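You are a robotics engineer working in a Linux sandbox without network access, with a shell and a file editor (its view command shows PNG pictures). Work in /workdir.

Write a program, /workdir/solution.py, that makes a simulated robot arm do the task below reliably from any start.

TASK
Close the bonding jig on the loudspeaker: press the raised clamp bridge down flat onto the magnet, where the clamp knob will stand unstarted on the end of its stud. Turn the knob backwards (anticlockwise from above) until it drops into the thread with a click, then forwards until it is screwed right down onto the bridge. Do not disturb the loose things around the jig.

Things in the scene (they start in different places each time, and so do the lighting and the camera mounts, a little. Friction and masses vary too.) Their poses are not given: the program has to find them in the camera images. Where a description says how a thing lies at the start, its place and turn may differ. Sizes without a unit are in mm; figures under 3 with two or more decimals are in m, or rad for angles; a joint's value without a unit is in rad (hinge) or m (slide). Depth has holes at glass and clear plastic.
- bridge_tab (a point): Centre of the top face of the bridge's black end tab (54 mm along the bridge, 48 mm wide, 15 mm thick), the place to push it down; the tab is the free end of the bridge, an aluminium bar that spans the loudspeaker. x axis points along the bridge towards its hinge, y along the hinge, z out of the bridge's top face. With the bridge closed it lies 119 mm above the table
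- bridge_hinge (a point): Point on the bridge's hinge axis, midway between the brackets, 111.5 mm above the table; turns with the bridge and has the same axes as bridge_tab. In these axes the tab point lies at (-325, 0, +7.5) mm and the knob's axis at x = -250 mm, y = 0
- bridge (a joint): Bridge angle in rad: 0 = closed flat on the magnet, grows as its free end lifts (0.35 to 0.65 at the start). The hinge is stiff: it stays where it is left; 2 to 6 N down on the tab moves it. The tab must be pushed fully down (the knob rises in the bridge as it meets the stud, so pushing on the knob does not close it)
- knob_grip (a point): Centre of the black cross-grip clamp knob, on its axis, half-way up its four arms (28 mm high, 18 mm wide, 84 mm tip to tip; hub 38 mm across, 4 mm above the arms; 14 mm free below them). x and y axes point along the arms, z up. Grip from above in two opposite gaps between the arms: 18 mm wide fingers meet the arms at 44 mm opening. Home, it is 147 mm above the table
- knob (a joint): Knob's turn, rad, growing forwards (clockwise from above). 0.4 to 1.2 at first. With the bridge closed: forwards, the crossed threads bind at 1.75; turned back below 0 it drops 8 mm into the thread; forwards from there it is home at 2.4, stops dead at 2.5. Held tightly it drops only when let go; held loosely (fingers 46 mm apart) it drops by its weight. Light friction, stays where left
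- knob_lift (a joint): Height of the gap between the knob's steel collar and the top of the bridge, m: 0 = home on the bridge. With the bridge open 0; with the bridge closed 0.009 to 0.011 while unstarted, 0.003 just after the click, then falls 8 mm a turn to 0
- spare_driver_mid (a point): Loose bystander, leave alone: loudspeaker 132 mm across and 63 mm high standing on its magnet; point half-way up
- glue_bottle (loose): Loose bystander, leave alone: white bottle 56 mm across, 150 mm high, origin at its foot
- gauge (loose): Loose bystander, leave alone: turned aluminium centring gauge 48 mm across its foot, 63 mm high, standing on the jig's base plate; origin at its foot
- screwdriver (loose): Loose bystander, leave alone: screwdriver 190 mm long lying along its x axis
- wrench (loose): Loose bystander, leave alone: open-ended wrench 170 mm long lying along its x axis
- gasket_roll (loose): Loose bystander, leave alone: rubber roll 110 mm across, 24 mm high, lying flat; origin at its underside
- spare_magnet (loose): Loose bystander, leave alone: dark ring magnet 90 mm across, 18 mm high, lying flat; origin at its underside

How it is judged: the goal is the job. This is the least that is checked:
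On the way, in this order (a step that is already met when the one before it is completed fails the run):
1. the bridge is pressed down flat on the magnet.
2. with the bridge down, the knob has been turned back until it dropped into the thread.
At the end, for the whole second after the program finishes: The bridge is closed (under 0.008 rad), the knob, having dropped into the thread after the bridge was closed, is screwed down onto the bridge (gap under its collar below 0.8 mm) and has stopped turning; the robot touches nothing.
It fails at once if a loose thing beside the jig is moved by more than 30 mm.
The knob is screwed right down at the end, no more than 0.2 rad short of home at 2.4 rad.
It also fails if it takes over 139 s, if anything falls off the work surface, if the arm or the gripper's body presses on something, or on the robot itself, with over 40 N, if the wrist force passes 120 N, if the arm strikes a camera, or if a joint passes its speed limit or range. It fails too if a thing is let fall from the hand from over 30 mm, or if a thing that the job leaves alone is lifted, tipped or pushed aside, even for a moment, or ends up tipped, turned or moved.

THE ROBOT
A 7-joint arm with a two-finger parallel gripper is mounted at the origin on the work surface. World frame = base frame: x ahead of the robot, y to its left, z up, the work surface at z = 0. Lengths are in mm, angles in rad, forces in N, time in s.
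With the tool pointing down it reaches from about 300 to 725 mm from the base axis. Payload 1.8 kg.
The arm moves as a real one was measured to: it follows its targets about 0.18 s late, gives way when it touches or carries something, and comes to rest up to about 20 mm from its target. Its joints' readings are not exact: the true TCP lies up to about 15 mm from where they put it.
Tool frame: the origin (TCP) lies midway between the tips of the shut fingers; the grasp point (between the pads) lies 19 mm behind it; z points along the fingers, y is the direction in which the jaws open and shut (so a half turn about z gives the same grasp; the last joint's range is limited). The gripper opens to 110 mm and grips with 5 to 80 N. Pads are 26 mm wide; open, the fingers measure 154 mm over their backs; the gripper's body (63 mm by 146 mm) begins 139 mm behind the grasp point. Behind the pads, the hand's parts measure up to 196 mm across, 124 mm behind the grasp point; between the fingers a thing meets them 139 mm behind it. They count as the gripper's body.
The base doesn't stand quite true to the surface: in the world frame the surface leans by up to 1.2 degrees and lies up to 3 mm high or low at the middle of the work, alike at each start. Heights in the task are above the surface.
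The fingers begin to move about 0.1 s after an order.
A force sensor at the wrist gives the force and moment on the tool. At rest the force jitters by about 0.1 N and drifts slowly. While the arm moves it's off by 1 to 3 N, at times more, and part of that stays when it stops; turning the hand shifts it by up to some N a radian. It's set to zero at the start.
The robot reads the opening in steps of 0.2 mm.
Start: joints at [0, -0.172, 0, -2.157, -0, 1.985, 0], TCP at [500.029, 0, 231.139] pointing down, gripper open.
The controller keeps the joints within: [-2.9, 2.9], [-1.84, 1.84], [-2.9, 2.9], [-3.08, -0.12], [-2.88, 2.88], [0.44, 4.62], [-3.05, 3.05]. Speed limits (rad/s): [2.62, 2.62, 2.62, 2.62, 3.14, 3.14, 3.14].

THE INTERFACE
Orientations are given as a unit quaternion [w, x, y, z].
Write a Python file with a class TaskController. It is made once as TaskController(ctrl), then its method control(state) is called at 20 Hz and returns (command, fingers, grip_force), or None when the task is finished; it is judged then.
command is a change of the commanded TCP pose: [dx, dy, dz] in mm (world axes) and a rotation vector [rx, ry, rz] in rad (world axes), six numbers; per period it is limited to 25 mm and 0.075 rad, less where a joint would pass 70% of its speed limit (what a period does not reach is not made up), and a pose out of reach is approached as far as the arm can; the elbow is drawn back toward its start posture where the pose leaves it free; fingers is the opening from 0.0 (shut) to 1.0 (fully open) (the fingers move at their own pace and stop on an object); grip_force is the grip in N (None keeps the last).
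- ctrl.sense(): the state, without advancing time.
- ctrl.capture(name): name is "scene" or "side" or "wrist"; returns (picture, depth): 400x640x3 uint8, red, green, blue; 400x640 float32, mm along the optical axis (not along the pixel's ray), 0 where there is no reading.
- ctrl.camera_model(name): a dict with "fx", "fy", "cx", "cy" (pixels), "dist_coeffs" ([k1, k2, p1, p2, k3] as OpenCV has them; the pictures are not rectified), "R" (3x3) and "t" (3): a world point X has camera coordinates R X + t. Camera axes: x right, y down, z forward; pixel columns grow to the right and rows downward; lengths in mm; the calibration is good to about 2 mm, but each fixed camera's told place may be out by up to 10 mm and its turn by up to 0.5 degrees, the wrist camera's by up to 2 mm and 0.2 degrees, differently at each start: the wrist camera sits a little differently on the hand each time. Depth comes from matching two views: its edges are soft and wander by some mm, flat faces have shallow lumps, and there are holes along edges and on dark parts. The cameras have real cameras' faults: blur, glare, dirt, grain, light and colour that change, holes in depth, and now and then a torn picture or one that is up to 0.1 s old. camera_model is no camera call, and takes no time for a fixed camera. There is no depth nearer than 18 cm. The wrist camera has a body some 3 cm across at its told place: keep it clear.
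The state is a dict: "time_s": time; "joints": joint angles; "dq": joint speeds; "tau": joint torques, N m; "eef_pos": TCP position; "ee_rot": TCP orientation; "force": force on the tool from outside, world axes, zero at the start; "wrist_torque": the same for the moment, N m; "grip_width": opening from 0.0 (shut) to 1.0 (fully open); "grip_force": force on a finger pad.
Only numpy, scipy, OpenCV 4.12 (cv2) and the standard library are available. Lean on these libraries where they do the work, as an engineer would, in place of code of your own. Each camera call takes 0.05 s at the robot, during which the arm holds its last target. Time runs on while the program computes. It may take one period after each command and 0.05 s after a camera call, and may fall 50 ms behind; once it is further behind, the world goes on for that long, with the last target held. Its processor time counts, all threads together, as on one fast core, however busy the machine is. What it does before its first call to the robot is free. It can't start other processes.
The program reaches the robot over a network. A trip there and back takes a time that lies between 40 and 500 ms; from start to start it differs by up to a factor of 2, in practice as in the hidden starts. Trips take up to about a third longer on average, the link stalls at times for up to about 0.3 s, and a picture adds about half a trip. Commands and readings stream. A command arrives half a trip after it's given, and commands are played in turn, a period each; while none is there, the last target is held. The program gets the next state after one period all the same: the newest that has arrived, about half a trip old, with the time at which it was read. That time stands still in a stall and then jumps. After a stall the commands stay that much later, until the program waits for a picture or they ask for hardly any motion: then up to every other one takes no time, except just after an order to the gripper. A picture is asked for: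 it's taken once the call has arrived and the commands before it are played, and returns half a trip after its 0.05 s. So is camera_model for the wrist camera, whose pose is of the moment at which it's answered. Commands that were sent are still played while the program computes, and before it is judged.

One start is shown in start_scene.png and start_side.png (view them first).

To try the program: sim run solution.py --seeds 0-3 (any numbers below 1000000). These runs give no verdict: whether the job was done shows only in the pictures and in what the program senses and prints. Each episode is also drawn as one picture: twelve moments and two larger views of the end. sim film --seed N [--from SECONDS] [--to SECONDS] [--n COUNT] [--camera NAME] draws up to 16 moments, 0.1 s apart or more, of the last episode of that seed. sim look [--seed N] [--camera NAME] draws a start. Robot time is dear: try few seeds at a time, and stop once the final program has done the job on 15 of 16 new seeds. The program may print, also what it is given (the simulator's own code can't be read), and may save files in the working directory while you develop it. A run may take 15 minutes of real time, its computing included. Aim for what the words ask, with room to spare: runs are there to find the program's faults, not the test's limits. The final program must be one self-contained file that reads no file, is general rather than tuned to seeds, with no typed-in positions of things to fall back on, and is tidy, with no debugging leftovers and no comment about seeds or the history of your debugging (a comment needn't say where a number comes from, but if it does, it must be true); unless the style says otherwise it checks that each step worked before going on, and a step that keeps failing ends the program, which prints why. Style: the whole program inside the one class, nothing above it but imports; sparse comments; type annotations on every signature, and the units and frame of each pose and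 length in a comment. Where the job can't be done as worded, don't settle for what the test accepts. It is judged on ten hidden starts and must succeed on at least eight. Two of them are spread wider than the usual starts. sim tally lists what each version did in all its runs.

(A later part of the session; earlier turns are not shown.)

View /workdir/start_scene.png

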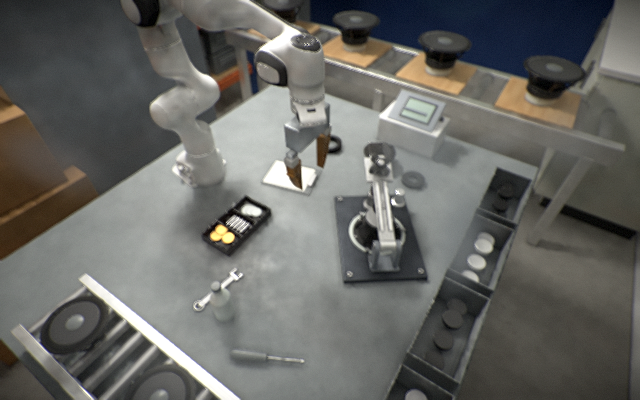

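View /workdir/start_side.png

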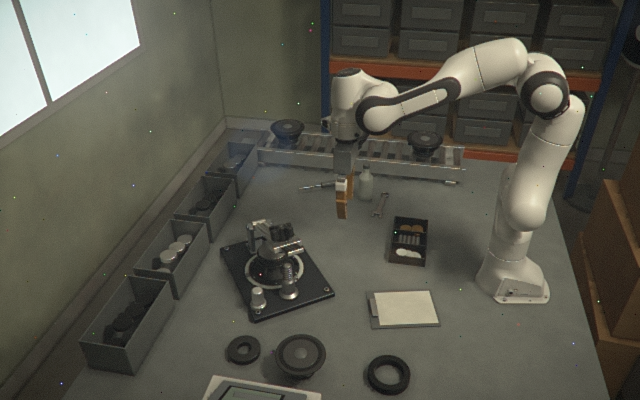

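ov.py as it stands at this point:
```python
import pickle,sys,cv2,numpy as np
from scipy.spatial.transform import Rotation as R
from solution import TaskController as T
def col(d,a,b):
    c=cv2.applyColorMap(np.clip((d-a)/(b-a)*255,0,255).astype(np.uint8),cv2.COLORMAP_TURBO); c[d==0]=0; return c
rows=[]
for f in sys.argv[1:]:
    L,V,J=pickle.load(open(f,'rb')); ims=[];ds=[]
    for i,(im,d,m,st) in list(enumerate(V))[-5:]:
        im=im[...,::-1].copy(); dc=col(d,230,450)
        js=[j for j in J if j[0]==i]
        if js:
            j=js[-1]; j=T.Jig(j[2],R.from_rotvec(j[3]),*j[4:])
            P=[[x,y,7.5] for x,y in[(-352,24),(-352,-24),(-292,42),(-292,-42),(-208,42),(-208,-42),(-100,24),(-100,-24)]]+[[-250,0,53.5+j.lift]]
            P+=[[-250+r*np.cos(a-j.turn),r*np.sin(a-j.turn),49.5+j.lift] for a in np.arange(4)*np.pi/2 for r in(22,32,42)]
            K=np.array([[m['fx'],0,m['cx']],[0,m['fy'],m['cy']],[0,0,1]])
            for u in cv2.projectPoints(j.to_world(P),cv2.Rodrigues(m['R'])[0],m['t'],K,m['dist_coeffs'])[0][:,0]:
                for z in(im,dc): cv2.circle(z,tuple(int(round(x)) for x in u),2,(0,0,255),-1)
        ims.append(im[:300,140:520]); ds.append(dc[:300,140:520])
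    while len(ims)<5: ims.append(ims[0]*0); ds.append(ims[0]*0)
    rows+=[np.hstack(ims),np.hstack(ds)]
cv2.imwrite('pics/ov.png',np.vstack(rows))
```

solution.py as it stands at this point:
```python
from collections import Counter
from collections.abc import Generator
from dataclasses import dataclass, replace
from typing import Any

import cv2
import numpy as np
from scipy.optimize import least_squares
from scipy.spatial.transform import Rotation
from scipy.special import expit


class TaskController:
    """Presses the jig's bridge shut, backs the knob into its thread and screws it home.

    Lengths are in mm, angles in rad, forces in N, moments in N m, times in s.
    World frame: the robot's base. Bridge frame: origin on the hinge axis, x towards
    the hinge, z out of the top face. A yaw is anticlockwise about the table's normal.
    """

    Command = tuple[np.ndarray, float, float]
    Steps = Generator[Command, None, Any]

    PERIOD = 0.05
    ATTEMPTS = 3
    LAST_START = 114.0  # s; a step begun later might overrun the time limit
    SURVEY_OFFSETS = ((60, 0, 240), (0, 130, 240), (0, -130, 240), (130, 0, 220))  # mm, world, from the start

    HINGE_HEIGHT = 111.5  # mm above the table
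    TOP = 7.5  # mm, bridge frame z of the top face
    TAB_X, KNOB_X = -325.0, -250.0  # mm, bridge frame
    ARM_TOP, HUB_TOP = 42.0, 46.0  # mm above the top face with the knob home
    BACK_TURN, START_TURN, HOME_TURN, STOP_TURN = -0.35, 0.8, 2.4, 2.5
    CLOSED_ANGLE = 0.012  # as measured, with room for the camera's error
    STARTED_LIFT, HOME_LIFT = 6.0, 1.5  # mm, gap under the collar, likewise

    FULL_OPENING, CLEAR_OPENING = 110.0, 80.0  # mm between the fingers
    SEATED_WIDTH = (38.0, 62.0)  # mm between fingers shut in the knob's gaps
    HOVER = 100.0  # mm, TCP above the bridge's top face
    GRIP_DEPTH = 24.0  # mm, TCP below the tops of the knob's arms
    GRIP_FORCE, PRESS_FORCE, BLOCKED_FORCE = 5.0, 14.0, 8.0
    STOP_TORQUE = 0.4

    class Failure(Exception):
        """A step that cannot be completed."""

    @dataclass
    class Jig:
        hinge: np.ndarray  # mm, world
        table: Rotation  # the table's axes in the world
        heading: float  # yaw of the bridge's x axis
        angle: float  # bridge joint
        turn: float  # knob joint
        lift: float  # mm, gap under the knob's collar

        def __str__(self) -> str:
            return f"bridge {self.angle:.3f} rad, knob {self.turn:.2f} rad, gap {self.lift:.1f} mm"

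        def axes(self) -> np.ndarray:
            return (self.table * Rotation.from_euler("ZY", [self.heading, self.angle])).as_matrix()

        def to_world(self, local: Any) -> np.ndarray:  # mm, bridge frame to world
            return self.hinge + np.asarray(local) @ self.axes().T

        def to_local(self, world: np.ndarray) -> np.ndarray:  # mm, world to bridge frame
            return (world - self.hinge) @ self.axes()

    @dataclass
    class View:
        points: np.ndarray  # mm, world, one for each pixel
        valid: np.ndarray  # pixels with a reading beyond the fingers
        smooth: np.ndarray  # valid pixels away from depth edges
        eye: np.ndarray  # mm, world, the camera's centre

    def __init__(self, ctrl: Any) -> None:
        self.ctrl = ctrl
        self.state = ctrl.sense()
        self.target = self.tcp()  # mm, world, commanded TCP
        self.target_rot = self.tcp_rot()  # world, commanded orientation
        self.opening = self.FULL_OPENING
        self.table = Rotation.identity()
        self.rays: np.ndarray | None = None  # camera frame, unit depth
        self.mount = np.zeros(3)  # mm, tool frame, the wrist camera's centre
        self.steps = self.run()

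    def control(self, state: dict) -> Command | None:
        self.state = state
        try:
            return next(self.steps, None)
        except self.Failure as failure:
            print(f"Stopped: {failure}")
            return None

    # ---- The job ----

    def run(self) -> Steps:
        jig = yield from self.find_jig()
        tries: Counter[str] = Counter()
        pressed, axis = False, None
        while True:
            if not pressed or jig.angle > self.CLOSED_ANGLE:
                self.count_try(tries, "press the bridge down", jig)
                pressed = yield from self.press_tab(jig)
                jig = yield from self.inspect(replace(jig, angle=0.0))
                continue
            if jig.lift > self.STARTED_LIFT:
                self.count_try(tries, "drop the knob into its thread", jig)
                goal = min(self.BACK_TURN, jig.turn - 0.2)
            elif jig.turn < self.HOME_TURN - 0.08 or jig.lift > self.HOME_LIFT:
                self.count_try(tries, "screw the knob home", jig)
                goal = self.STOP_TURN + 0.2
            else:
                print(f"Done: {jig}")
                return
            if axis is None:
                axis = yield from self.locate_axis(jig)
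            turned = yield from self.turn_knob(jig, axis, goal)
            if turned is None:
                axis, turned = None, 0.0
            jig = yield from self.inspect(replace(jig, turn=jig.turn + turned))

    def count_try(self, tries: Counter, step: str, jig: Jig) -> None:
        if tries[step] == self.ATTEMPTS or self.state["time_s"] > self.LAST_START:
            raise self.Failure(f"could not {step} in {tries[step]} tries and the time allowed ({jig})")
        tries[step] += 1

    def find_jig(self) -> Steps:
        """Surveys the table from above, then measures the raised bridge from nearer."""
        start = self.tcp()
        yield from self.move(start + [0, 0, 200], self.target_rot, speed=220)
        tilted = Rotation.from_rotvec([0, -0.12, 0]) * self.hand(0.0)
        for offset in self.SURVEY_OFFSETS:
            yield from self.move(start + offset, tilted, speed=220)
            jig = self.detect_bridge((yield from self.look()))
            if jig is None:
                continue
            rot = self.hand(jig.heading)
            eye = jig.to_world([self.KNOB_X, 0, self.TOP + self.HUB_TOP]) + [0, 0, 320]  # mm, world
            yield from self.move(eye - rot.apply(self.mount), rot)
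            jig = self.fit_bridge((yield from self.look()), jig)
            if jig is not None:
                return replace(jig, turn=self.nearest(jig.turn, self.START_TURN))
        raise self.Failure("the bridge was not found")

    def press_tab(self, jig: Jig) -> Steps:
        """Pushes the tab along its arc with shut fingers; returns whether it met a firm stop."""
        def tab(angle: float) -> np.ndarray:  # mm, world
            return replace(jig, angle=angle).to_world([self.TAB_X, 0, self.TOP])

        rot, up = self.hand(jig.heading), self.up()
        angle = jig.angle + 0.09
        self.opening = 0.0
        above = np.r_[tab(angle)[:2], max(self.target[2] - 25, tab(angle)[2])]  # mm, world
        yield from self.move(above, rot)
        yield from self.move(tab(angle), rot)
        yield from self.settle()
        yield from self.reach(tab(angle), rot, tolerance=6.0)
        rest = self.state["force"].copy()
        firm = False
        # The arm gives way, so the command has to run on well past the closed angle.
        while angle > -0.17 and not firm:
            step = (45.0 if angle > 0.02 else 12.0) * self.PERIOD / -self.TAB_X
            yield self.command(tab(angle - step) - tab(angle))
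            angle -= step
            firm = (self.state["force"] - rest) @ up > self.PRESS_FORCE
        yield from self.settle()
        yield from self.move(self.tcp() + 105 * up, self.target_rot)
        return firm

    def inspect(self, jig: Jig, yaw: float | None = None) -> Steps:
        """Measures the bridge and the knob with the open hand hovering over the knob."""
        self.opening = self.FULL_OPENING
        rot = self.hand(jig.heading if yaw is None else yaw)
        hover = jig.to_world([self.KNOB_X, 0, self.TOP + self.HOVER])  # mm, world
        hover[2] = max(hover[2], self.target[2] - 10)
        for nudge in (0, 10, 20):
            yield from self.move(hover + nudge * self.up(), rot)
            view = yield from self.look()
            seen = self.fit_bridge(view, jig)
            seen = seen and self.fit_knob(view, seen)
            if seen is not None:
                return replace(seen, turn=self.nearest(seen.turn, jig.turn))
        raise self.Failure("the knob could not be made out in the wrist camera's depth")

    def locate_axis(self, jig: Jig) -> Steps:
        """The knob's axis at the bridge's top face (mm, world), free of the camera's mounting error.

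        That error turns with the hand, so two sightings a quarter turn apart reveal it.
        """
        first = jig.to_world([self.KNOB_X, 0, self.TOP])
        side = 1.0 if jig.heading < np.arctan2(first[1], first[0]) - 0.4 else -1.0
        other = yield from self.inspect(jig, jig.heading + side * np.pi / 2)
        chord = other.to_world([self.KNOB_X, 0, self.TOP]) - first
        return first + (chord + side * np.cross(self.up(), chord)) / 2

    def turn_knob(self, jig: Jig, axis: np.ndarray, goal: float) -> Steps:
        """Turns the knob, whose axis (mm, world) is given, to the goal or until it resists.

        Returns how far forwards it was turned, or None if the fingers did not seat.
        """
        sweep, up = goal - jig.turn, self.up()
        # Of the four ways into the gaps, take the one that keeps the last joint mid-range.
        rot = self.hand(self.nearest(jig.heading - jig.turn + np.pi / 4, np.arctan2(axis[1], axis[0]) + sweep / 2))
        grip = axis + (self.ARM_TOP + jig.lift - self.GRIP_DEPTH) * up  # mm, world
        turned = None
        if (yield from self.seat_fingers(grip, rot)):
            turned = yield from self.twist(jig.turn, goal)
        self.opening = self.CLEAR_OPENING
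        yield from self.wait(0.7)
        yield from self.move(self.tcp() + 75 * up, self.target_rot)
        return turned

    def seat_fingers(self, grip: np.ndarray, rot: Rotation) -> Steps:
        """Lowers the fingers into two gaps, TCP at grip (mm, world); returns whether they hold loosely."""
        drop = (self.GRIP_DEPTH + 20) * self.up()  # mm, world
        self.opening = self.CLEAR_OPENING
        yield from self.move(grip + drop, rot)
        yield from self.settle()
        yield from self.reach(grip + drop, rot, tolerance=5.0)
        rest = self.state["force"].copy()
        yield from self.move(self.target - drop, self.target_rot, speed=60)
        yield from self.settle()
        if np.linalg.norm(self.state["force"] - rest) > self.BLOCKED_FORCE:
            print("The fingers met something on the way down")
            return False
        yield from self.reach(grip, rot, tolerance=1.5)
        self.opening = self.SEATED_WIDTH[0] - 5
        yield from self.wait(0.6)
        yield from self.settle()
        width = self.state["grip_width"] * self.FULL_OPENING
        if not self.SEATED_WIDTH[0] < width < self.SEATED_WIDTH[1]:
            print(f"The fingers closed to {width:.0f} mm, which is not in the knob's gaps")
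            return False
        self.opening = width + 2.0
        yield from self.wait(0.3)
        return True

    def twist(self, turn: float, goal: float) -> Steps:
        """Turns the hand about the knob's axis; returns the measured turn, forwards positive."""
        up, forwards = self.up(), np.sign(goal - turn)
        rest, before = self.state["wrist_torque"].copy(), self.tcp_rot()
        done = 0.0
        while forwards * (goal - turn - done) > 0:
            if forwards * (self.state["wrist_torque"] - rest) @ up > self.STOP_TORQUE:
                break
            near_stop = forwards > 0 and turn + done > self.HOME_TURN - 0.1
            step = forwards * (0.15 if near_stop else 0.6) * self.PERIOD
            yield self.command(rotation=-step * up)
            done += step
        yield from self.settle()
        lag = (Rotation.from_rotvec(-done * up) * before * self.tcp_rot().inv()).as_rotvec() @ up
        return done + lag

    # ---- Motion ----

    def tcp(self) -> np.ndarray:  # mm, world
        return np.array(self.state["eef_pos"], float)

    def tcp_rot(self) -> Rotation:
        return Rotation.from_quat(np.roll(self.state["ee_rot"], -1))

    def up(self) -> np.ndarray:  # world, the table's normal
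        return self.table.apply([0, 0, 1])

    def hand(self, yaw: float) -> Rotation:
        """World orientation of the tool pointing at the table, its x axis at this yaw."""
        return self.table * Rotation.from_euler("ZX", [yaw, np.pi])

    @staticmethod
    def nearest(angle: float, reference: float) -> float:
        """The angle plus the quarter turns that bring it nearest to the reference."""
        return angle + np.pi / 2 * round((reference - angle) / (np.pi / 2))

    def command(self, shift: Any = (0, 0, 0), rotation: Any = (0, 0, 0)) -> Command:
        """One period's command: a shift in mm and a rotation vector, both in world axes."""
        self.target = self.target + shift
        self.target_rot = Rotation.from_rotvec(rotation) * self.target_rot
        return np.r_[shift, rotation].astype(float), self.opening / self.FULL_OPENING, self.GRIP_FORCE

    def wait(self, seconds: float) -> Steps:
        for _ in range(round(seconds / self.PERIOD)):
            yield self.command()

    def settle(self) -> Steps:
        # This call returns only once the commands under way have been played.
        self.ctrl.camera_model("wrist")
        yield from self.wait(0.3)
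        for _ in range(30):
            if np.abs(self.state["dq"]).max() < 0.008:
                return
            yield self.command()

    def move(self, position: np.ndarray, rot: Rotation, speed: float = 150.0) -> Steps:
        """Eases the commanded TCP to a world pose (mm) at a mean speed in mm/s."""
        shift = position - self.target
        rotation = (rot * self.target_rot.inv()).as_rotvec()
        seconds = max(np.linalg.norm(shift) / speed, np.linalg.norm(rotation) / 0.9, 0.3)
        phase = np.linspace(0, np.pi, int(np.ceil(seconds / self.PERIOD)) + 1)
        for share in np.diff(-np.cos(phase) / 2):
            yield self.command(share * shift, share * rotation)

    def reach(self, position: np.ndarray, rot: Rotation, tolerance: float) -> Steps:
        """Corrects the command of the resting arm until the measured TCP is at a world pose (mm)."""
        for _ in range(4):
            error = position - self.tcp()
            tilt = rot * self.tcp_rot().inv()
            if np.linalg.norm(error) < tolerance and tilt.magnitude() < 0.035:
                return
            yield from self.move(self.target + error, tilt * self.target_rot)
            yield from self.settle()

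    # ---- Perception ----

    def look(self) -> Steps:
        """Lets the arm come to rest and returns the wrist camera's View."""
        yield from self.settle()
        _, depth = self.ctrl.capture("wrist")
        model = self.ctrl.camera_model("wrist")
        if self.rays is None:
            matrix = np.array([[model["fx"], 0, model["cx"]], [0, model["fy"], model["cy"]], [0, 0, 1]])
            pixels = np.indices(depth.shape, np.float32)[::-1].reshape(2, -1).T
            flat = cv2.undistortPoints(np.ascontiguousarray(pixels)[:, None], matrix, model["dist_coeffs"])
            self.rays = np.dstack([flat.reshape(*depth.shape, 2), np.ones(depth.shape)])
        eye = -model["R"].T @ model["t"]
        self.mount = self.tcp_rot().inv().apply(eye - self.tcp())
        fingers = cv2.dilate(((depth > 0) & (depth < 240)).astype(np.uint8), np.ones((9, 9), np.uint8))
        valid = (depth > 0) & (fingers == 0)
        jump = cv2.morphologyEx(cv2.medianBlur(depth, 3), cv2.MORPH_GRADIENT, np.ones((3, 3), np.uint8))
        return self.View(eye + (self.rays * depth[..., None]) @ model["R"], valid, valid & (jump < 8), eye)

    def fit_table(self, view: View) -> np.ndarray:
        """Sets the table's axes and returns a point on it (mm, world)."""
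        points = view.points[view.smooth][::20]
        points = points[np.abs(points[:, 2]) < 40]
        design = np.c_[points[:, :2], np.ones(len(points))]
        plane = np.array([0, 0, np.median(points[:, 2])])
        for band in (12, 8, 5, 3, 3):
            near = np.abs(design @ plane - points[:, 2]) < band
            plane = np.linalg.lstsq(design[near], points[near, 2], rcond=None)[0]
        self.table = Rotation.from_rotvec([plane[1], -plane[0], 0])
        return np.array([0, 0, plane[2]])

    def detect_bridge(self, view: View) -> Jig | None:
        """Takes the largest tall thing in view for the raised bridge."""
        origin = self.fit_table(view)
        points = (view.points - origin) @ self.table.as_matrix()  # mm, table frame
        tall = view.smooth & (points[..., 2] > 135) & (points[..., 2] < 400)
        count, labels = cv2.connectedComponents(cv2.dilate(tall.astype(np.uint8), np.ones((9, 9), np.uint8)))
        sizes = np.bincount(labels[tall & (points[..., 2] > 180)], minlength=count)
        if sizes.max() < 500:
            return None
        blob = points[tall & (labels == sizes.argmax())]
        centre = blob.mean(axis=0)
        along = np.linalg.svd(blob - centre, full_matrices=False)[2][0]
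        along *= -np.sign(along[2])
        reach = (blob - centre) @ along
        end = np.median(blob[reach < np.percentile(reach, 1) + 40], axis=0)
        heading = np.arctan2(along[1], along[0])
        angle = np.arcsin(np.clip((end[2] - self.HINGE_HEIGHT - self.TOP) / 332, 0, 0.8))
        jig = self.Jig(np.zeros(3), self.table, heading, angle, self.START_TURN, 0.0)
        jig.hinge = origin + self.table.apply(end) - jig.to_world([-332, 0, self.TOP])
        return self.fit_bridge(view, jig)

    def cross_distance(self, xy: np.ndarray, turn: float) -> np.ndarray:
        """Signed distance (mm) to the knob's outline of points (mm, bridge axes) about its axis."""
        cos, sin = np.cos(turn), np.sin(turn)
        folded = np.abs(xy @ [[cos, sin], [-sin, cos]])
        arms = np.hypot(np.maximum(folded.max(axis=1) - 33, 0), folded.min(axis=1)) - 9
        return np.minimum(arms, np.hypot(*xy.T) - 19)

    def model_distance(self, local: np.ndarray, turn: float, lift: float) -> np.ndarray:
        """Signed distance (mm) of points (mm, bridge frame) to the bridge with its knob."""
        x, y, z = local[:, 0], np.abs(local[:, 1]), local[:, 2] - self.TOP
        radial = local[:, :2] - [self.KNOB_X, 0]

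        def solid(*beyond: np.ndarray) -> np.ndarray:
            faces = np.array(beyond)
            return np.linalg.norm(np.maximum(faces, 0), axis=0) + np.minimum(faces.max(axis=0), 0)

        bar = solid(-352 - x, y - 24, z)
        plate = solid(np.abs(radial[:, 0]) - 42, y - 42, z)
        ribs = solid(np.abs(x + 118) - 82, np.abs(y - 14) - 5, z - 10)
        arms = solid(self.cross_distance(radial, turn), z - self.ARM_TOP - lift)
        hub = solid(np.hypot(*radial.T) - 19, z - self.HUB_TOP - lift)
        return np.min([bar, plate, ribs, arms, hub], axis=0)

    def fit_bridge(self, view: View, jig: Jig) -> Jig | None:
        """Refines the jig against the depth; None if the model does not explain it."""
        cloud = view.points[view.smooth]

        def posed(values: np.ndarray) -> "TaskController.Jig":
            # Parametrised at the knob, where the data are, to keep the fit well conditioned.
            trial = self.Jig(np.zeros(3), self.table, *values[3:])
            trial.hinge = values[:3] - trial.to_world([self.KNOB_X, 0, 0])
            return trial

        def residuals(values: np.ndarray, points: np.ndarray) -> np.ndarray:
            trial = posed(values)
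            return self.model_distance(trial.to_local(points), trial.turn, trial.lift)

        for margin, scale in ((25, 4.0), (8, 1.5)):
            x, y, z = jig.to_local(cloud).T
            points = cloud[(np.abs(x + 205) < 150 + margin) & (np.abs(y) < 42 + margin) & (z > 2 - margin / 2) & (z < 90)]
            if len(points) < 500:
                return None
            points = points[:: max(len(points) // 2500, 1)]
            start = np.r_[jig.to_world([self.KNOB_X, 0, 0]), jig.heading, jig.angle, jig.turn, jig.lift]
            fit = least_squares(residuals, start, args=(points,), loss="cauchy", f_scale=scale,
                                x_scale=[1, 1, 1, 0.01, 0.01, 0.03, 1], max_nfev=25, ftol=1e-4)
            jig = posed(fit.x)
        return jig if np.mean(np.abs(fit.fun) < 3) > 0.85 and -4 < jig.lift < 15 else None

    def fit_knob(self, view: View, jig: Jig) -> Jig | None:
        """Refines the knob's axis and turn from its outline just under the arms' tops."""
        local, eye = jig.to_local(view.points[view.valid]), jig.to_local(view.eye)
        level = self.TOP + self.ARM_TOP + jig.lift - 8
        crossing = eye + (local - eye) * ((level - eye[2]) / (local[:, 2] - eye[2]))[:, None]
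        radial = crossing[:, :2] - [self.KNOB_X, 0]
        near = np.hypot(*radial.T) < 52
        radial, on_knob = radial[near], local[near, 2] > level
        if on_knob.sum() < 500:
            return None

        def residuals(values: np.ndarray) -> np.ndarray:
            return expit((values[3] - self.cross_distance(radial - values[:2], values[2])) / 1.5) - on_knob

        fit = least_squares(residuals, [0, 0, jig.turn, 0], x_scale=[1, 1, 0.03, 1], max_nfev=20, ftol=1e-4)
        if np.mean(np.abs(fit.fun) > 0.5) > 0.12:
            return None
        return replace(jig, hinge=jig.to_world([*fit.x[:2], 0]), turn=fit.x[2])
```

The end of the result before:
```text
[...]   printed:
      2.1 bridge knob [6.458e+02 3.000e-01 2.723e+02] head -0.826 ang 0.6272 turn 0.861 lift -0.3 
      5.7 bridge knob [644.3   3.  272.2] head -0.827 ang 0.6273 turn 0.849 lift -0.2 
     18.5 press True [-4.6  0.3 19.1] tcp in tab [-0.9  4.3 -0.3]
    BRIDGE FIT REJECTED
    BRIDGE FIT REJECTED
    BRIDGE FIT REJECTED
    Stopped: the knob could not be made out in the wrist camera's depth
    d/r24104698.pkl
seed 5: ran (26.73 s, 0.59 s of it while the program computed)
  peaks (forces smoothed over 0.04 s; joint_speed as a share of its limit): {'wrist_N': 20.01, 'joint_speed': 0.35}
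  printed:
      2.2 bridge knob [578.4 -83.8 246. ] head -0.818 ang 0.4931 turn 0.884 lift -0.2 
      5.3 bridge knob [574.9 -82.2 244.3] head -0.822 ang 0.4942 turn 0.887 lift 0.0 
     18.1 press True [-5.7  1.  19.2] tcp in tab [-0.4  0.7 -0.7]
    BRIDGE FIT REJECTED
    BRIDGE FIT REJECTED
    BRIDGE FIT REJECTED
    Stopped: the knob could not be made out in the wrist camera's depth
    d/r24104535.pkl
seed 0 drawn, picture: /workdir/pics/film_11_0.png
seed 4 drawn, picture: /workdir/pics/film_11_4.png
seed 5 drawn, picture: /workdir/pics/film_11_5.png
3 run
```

```bash
cd /workdir; cat > off.py <<'E'
import pickle,sys,numpy as np,importlib,solution
from dataclasses import replace
from scipy.spatial.transform import Rotation as R
T=solution.TaskController
def view(v):
    class C:
        def sense(_): return v[3]
        def capture(_,n): return v[0],v[1]
        def camera_model(_,n): return v[2]
    t=T(C()); t.settle=lambda: iter(())
    try: next(t.look())
    except StopIteration as e: return t,e.value
def jig(j): return T.Jig(j[2],R.from_rotvec(j[3]),*j[4:])
if __name__=='__main__':
  ls=solution.least_squares
  def spy(*a,**k):
    r=ls(*a,**k); print('     ',r.x.round(3),np.mean(abs(r.fun)<3).round(2),np.mean(abs(r.fun)>.5).round(3),len(r.fun),r.nfev); return r
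  solution.least_squares=spy; np.set_printoptions(suppress=True,linewidth=150)
  for f in sys.argv[1:]:
    L,V,J=pickle.load(open(f,'rb')); j=jig(J[1]); t,v=view(V[2]); t.table=j.table
    for l in(0,10):
        r=t.fit_bridge(v,replace(j,angle=0,lift=l)); print(l,r); print(r and t.fit_knob(v,r))
E
python3 off.py d/r24104230.pkl d/r24104698.pkl d/r24104535.pkl; python3 ov.py d/r24104230.pkl d/r24104698.pkl d/r24104535.pkl
```

View /workdir/pics/ov.png

```text
      [559.496  15.498 119.044   0.333  -0.005   1.261 576.135] 0.79 0.7 2819 14
      [558.893  16.369 119.01    0.325  -0.004   1.128 576.135] 0.8 0.691 2755 15
0 None
None
      [560.648  18.218 119.009   0.316  -0.005   1.188   9.144] 0.96 0.6 2819 9
      [560.337  17.776 118.997   0.317  -0.004   1.192   9.245] 0.97 0.599 2755 6
10 bridge -0.004 rad, knob 1.19 rad, gap 9.2 mm
      [-0.525  1.092  1.203  0.358] 1.0 0.019 14951 6
bridge -0.004 rad, knob 1.20 rad, gap 9.2 mm
      [607.423  49.605 118.242  -0.832  -0.005   0.795 137.318] 0.8 0.689 2753 13
      [608.283  48.757 118.272  -0.831  -0.004   0.819 137.318] 0.8 0.697 2700 13
0 None
None
      [608.369  45.167 118.356  -0.813  -0.004   0.871   9.328] 0.97 0.588 2753 8
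      [607.935  45.525 118.336  -0.812  -0.004   0.861   9.347] 0.97 0.597 2700 4
10 bridge -0.004 rad, knob 0.86 rad, gap 9.3 mm
      [-0.229 -0.089  0.863  0.368] 1.0 0.02 14522 6
bridge -0.004 rad, knob 0.86 rad, gap 9.3 mm
      [548.999 -51.669 118.178  -0.799  -0.003   1.014 116.661] 0.8 0.701 2763 15
      [548.887 -52.162 118.246  -0.794  -0.002   1.015 116.661] 0.81 0.691 2721 12
0 None
None
      [551.913 -53.184 118.24   -0.807  -0.002   0.903   9.504] 0.97 0.602 2763 9
      [551.444 -53.56  118.277  -0.801  -0.002   0.903   9.407] 0.98 0.609 2721 9
10 bridge -0.002 rad, knob 0.90 rad, gap 9.4 mm
      [-0.7    1.096  0.888  0.253] 1.0 0.019 14590 6
bridge -0.002 rad, knob 0.89 rad, gap 9.4 mm
```

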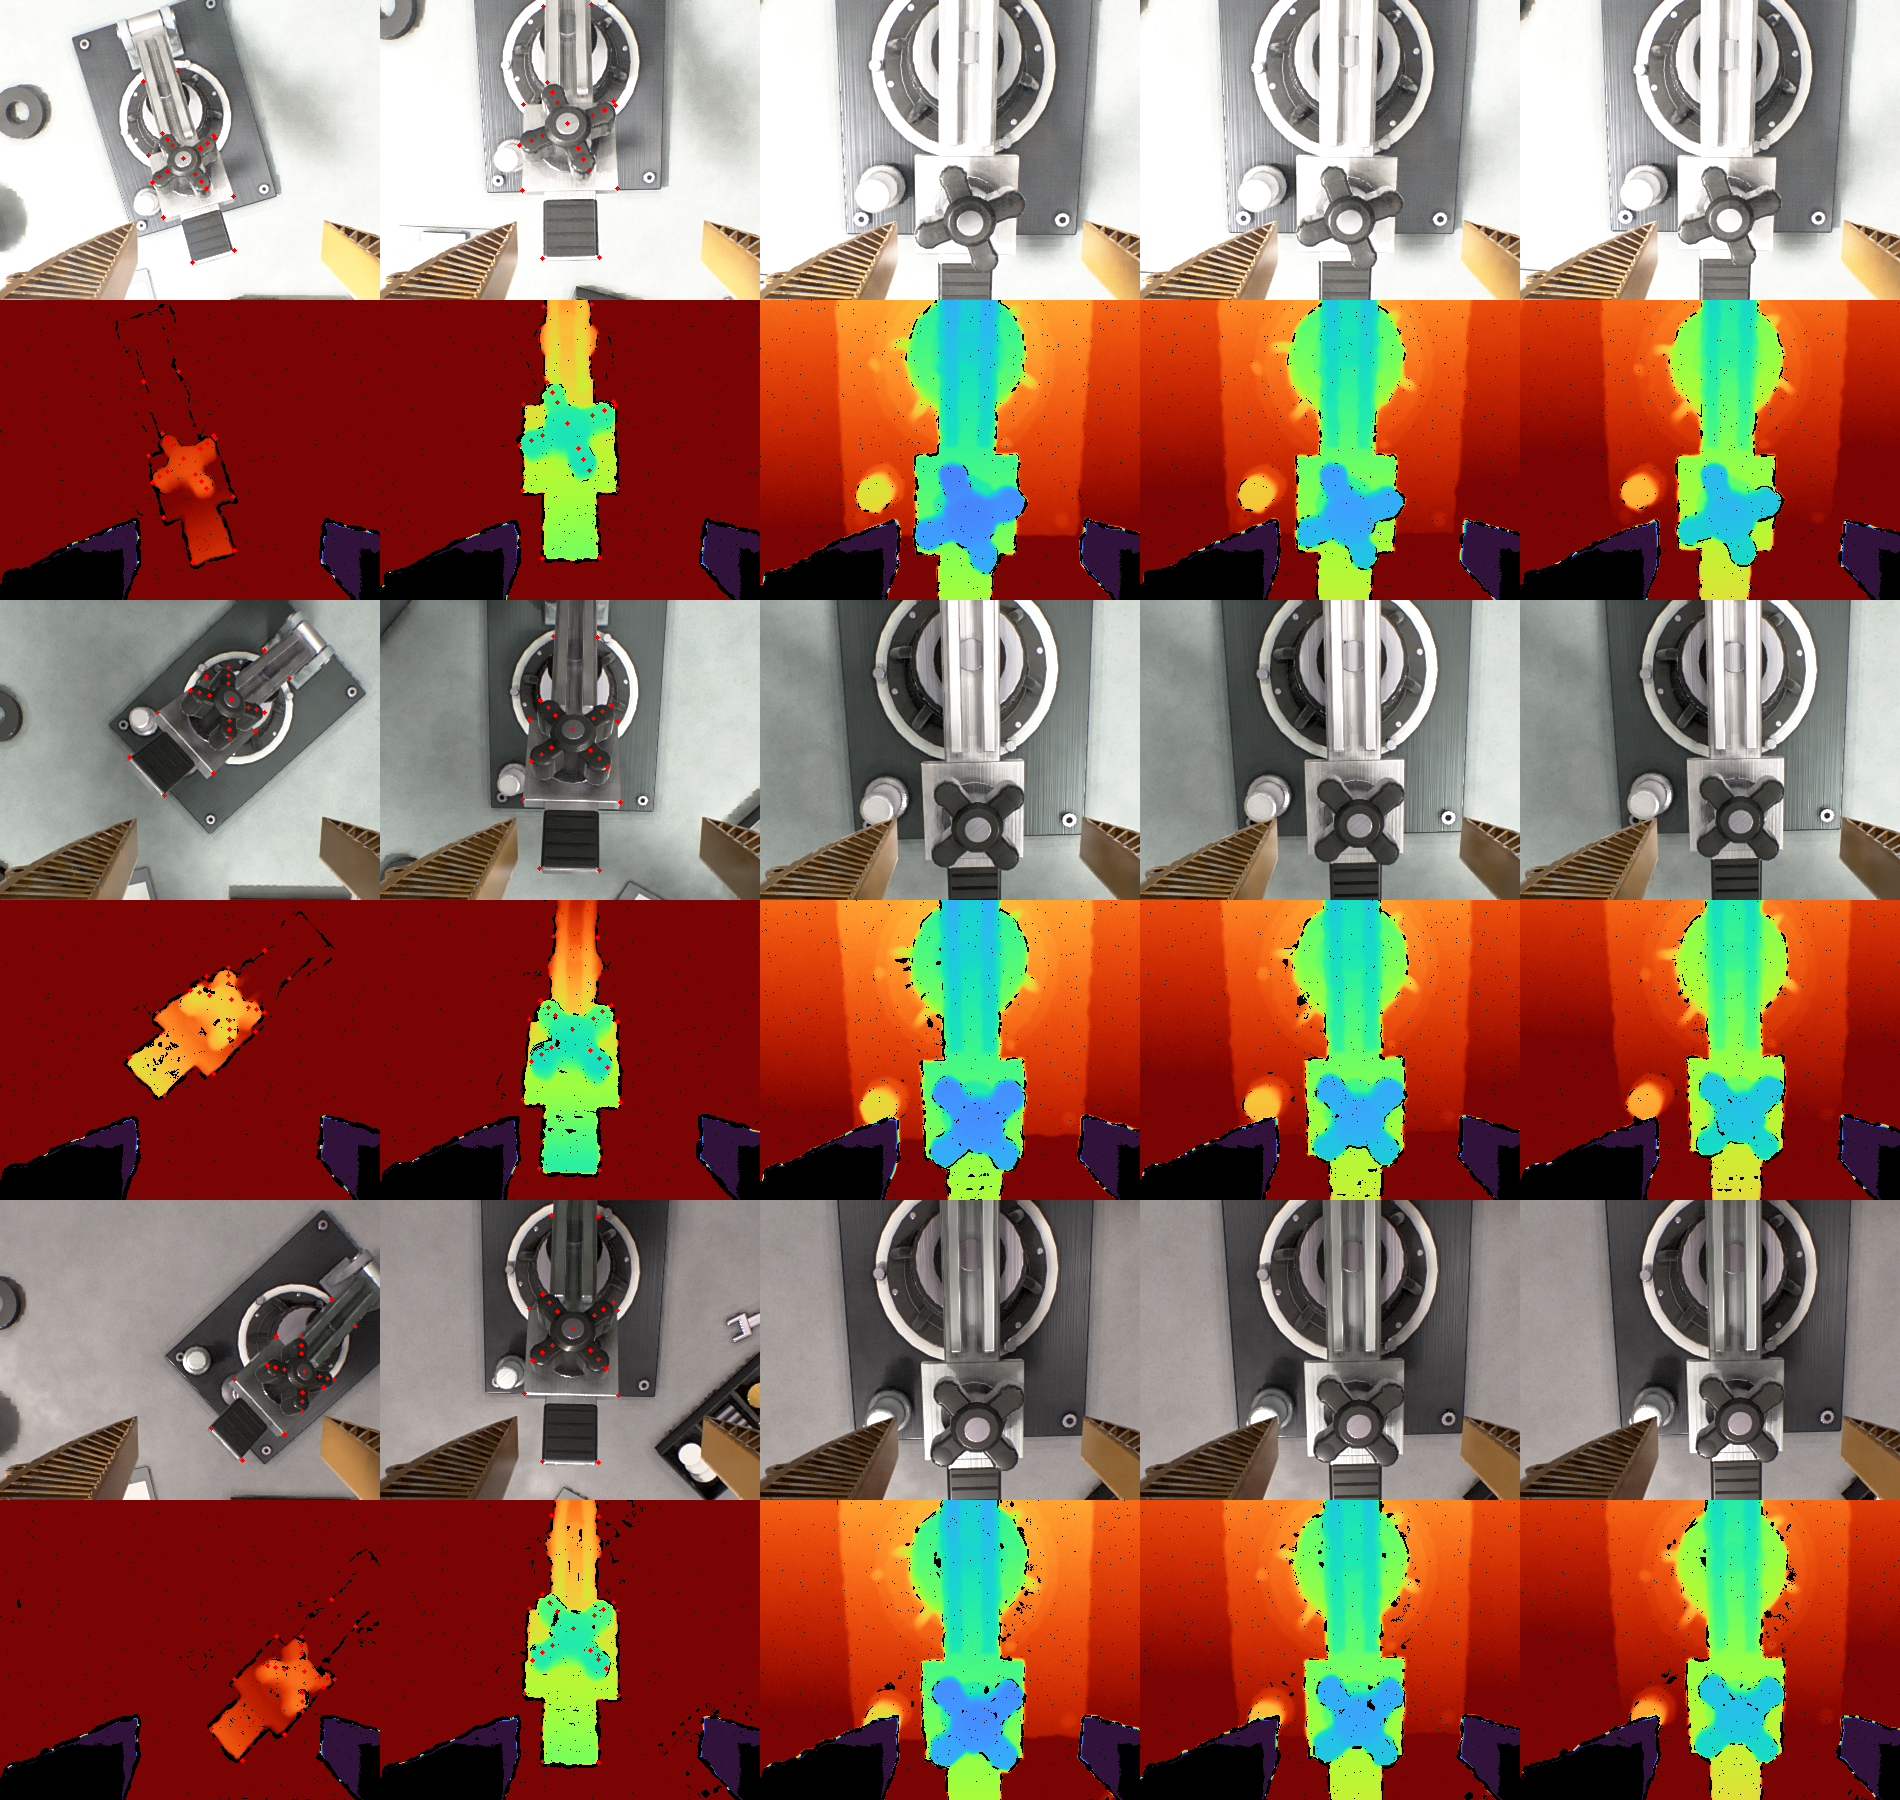

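```bash
cd /workdir; cat > ed.py <<'E'
s=open('solution.py').read()
def rep(x,y):
    global s
    assert s.count(x)==1,x
    s=s.replace(x,y)
rep('''        def residuals(values: np.ndarray, points: np.ndarray) -> np.ndarray:
            trial = posed(values)
''','''        def residuals(change: np.ndarray, start: np.ndarray, points: np.ndarray) -> np.ndarray:
            trial = posed(start + change)
''')
rep('''            fit = least_squares(residuals, start, args=(points,), loss="cauchy", f_scale=scale,
                                x_scale=[1, 1, 1, 0.01, 0.01, 0.03, 1], max_nfev=25, ftol=1e-4)
            jig = posed(fit.x)
''','''            fit = least_squares(residuals, np.zeros(7), args=(start, points), bounds=(-span, span),
                                loss="cauchy", f_scale=scale, x_scale=span / 20, max_nfev=25, ftol=1e-4)
            jig = posed(start + fit.x)
''')
rep('''        cloud = view.points[view.smooth]
''','''        cloud = view.points[view.smooth]
        span = np.array([30, 30, 30, 0.3, 0.3, 0.8, 12])  # the most that one pass may change
''')
rep('''                jig = yield from self.inspect(replace(jig, angle=0.0))
''','''                if pressed:
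                    jig = yield from self.inspect(replace(jig, angle=0.0, lift=self.UNSTARTED_LIFT))
                else:
                    jig = yield from self.refind_bridge(jig)
''')
rep('''            rot = self.hand(jig.heading)
            eye = jig.to_world([self.KNOB_X, 0, self.TOP + self.HUB_TOP]) + [0, 0, 320]  # mm, world
            yield from self.move(eye - rot.apply(self.mount), rot)
            jig = self.fit_bridge((yield from self.look()), jig)
''','''            jig = self.fit_bridge((yield from self.overlook(jig)), jig)
''')
rep('''    def press_tab(''','''    def overlook(self, jig: Jig) -> Steps:
        """Returns a View from straight above the knob, with the hand clear of the raised tab."""
        rot = self.hand(jig.heading)
        eye = jig.to_world([self.KNOB_X, 0, self.TOP + self.HUB_TOP]) + [0, 0, 320]  # mm, world
        yield from self.move(eye - rot.apply(self.mount), rot)
        return (yield from self.look())

    def refind_bridge(self, jig: Jig) -> Steps:
        """Measures a bridge that was left somewhere between its last known angle and closed."""
        view = yield from self.overlook(jig)
        for angle in np.arange(0, jig.angle + 0.15, 0.05):
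            seen = self.fit_bridge(view, replace(jig, angle=angle))
            if seen is not None:
                return replace(seen, turn=self.nearest(seen.turn, jig.turn))
        raise self.Failure("the bridge was lost after a press that did not close it")

    def press_tab(''')
rep("returns whether it met a firm stop.","returns whether it stopped firmly at the bottom.")
rep('''        yield from self.move(self.tcp() + 105 * up, self.target_rot)
        return firm
''','''        if firm and abs((self.tcp() - tab(0.0)) @ up) < 15:
            yield from self.move(self.tcp() + (self.HOVER + 5) * up, self.target_rot)
            return True
        print("The press did not end on the closed bridge")
        yield from self.move(np.r_[self.tcp()[:2], above[2]], self.target_rot)
        return False
''')
rep('''    BACK_TURN,''','''    UNSTARTED_LIFT = 10.0  # mm, gap under the collar while the knob stands on its stud
    BACK_TURN,''')
open('solution.py','w').write(s)
E
python3 ed.py; cat > basin.py <<'E'
from off import *
import time
rng=np.random.default_rng(0)
for f in sys.argv[1:]:
    L,V,J=pickle.load(open(f,'rb')); j=jig(J[1]); t,v=view(V[2]); t.table=j.table
    ref=t.fit_bridge(v,replace(j,angle=0,lift=10)); out=[];t0=time.time()
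    for i in range(25):
        g=replace(ref,hinge=ref.hinge+rng.uniform(-7,7,3),heading=ref.heading+rng.uniform(-.03,.03),angle=rng.uniform(-.02,.02),turn=ref.turn+rng.uniform(-.4,.4),lift=rng.choice([0,3,10,18]))
        r=t.fit_bridge(v,g); r=r and t.fit_knob(v,r)
        if r: out.append([*r.to_world([-250,0,0]),r.heading,r.angle,r.turn,r.lift])
    print(len(out),np.ptp(out,axis=0).round(3),(time.time()-t0)/25)
    t,v=view(V[1]); t.table=j.table; print(j.angle,[(round(a,2),str(r)) for a in np.arange(0,j.angle+.15,.05) if (r:=t.fit_bridge(v,replace(j,angle=a)))][:2])
E
python3 basin.py d/r24104230.pkl d/r24104698.pkl d/r24104535.pkl; cat solution.py tail.py > dbg.py; sim run dbg.py --seeds 0,4,5
```

```text
25 [0.009 0.015 0.038 0.01  0.    0.01  0.032] 0.20230321884155272
0.45086420622270323 [(np.float64(0.3), 'bridge 0.451 rad, knob 1.18 rad, gap -0.0 mm'), (np.float64(0.35), 'bridge 0.451 rad, knob 1.18 rad, gap -0.0 mm')]
25 [0.014 0.019 0.014 0.007 0.    0.007 0.008] 0.2034112548828125
0.6273497658110493 [(np.float64(0.5), 'bridge 0.627 rad, knob 0.85 rad, gap -0.2 mm'), (np.float64(0.55), 'bridge 0.627 rad, knob 0.85 rad, gap -0.2 mm')]
25 [0.005 0.005 0.013 0.005 0.    0.005 0.006] 0.24360163688659667
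0.494171076238257 [(np.float64(0.35), 'bridge 0.494 rad, knob 0.89 rad, gap 0.1 mm'), (np.float64(0.4), 'bridge 0.494 rad, knob 0.89 rad, gap 0.0 mm')]
seed 0: ran (68.65 s, 0.82 s of it while the program computed)
  peaks (forces smoothed over 0.04 s; joint_speed as a share of its limit): {'wrist_N': 20.38, 'joint_speed': 0.44}
  printed:
      2.0 bridge knob [588.2  22.  233.7] head 0.293 ang 0.4520 turn 1.217 lift 0.1 
      5.0 bridge knob [587.8  23.6 234.2] head 0.305 ang 0.4508 turn 1.188 lift -0.2 
     18.3 press True [-6.3  1.6 19.7] tcp in tab [ 0.1  6.  -2. ]
     20.0 bridge knob [560.2  18.4 126.4] head 0.312 ang -0.0041 turn 1.193 lift 9.3 
     20.0 knob   knob [559.6  18.8 126.4] head 0.312 ang -0.0041 turn 1.202 lift 9.3 
     24.3 bridge knob [558.1  23.2 126.5] head 0.307 ang -0.0068 turn 1.204 lift 9.2 
     24.3 knob   knob [558.3  23.7 126.5] head 0.307 ang -0.0068 turn 1.192 lift 9.2 
       axis [561.4  21.9 126.4]
     35.9 seat True off [-0.6  2.1  0.2] w 49.3 j7 0.16
     39.5 twist to -0.36 Tz -0.04 maxF 3.4 j7 -1.41
     43.0 bridge knob [560.4  18.4 126.5] head 0.307 ang -0.0045 turn -0.378 lift 3.2 
     43.0 knob   knob [559.9  18.5 126.5] head 0.307 ang -0.0045 turn -0.369 lift 3.2 
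     53.4 seat True off [-0.4  2.5 -0.1] w 49.3 j7 -1.40
     61.3 twist to 2.62 Tz 1.16 maxF 4.3 j7 1.57
     65.8 bridge knob [559.9  18.8 126.5] head 0.307 ang -0.0051 turn 2.504 lift 0.1 
     65.8 knob   knob [559.7  18.5 126.5] head 0.307 ang -0.0051 turn 2.496 lift 0.1 
    Done: bridge -0.005 rad, knob 2.50 rad, gap 0.1 mm
    d/r24226552.pkl
seed 4: ran (68.65 s, 0.78 s of it while the program computed)
  peaks (forces smoothed over 0.04 s; joint_speed as a share of its limit): {'wrist_N': 19.22, 'joint_speed': 0.44}
  printed:
      2.1 bridge knob [6.458e+02 3.000e-01 2.723e+02] head -0.826 ang 0.6272 turn 0.861 lift -0.3 
      5.7 bridge knob [644.5   3.3 272.2] head -0.831 ang 0.6273 turn 0.847 lift -0.2 
     18.6 press True [-4.7  0.2 19. ] tcp in tab [-0.9  4.3 -0.4]
     20.2 bridge knob [608.4  45.8 125.8] head -0.816 ang -0.0037 turn 0.856 lift 9.4 
     20.2 knob   knob [607.5  45.8 125.8] head -0.816 ang -0.0037 turn 0.860 lift 9.4 
     24.3 bridge knob [610.7  44.7 126. ] head -0.815 ang -0.0043 turn 0.858 lift 9.5 
     24.3 knob   knob [611.1  44.6 126. ] head -0.815 ang -0.0043 turn 0.867 lift 9.5 
       axis [609.9  47.  125.9]
     34.9 seat True off [-0.8  2.  -0.2] w 49.5 j7 0.99
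     38.0 twist to -0.33 Tz -0.04 maxF 1.9 j7 -0.21
     41.6 bridge knob [608.3  45.  126. ] head -0.811 ang -0.0047 turn -0.317 lift 2.9 
     41.6 knob   knob [607.8  45.  126. ] head -0.811 ang -0.0047 turn -0.318 lift 2.9 
     55.4 seat True off [-0.4  2.  -0. ] w 49.5 j7 -1.76
     63.3 twist to 2.64 Tz 0.76 maxF 5.0 j7 1.17
     65.8 bridge knob [608.5  45.6 126. ] head -0.818 ang -0.0052 turn 2.523 lift -0.1 
     65.8 knob   knob [608.   45.3 126. ] head -0.818 ang -0.0052 turn 2.501 lift -0.1 
    Done: bridge -0.005 rad, knob 2.50 rad, gap -0.1 mm
    d/r24225279.pkl
seed 5: ran (67.38 s, 0.82 s of it while the program computed)
  peaks (forces smoothed over 0.04 s; joint_speed as a share of its limit): {'wrist_N': 19.65, 'joint_speed': 0.44}
  printed:
      2.2 bridge knob [578.4 -83.8 246. ] head -0.818 ang 0.4931 turn 0.884 lift -0.2 
      5.2 bridge knob [575.4 -81.8 244.3] head -0.826 ang 0.4944 turn 0.879 lift -0.1 
     18.0 press True [-5.5  1.  18.9] tcp in tab [-0.2  0.8 -0.6]
     19.7 bridge knob [551.7 -53.1 125.8] head -0.807 ang -0.0023 turn 0.881 lift 9.4 
     19.7 knob   knob [551.7 -52.1 125.8] head -0.807 ang -0.0023 turn 0.885 lift 9.4 
     23.6 bridge knob [555.4 -52.2 126. ] head -0.808 ang -0.0021 turn 0.885 lift 9.5 
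     23.6 knob   knob [555.9 -52.1 126. ] head -0.808 ang -0.0021 turn 0.876 lift 9.5 
       axis [553.8 -50.  125.8]
     35.0 seat True off [-0.4  1.8  0. ] w 49.3 j7 0.84
     38.2 twist to -0.34 Tz -0.02 maxF 3.3 j7 -0.39
     41.7 bridge knob [551.9 -53.3 126. ] head -0.810 ang -0.0011 turn -0.339 lift 3.0 
     41.7 knob   knob [552.2 -52.8 126. ] head -0.810 ang -0.0011 turn -0.340 lift 3.0 
     54.0 seat True off [-0.4  1.8 -0.4] w 49.8 j7 -1.95
     62.1 twist to 2.61 Tz 1.26 maxF 4.9 j7 0.98
     64.6 bridge knob [551.7 -53.7 125.9] head -0.808 ang -0.0031 turn 2.521 lift -0.1 
     64.6 knob   knob [551.9 -52.9 125.9] head -0.808 ang -0.0031 turn 2.499 lift -0.1 
    Done: bridge -0.003 rad, knob 2.50 rad, gap -0.1 mm
    d/r24224468.pkl
seed 0 drawn, picture: /workdir/pics/film_14_0.png
seed 4 drawn, picture: /workdir/pics/film_14_4.png
seed 5 drawn, picture: /workdir/pics/film_14_5.png
3 run
```

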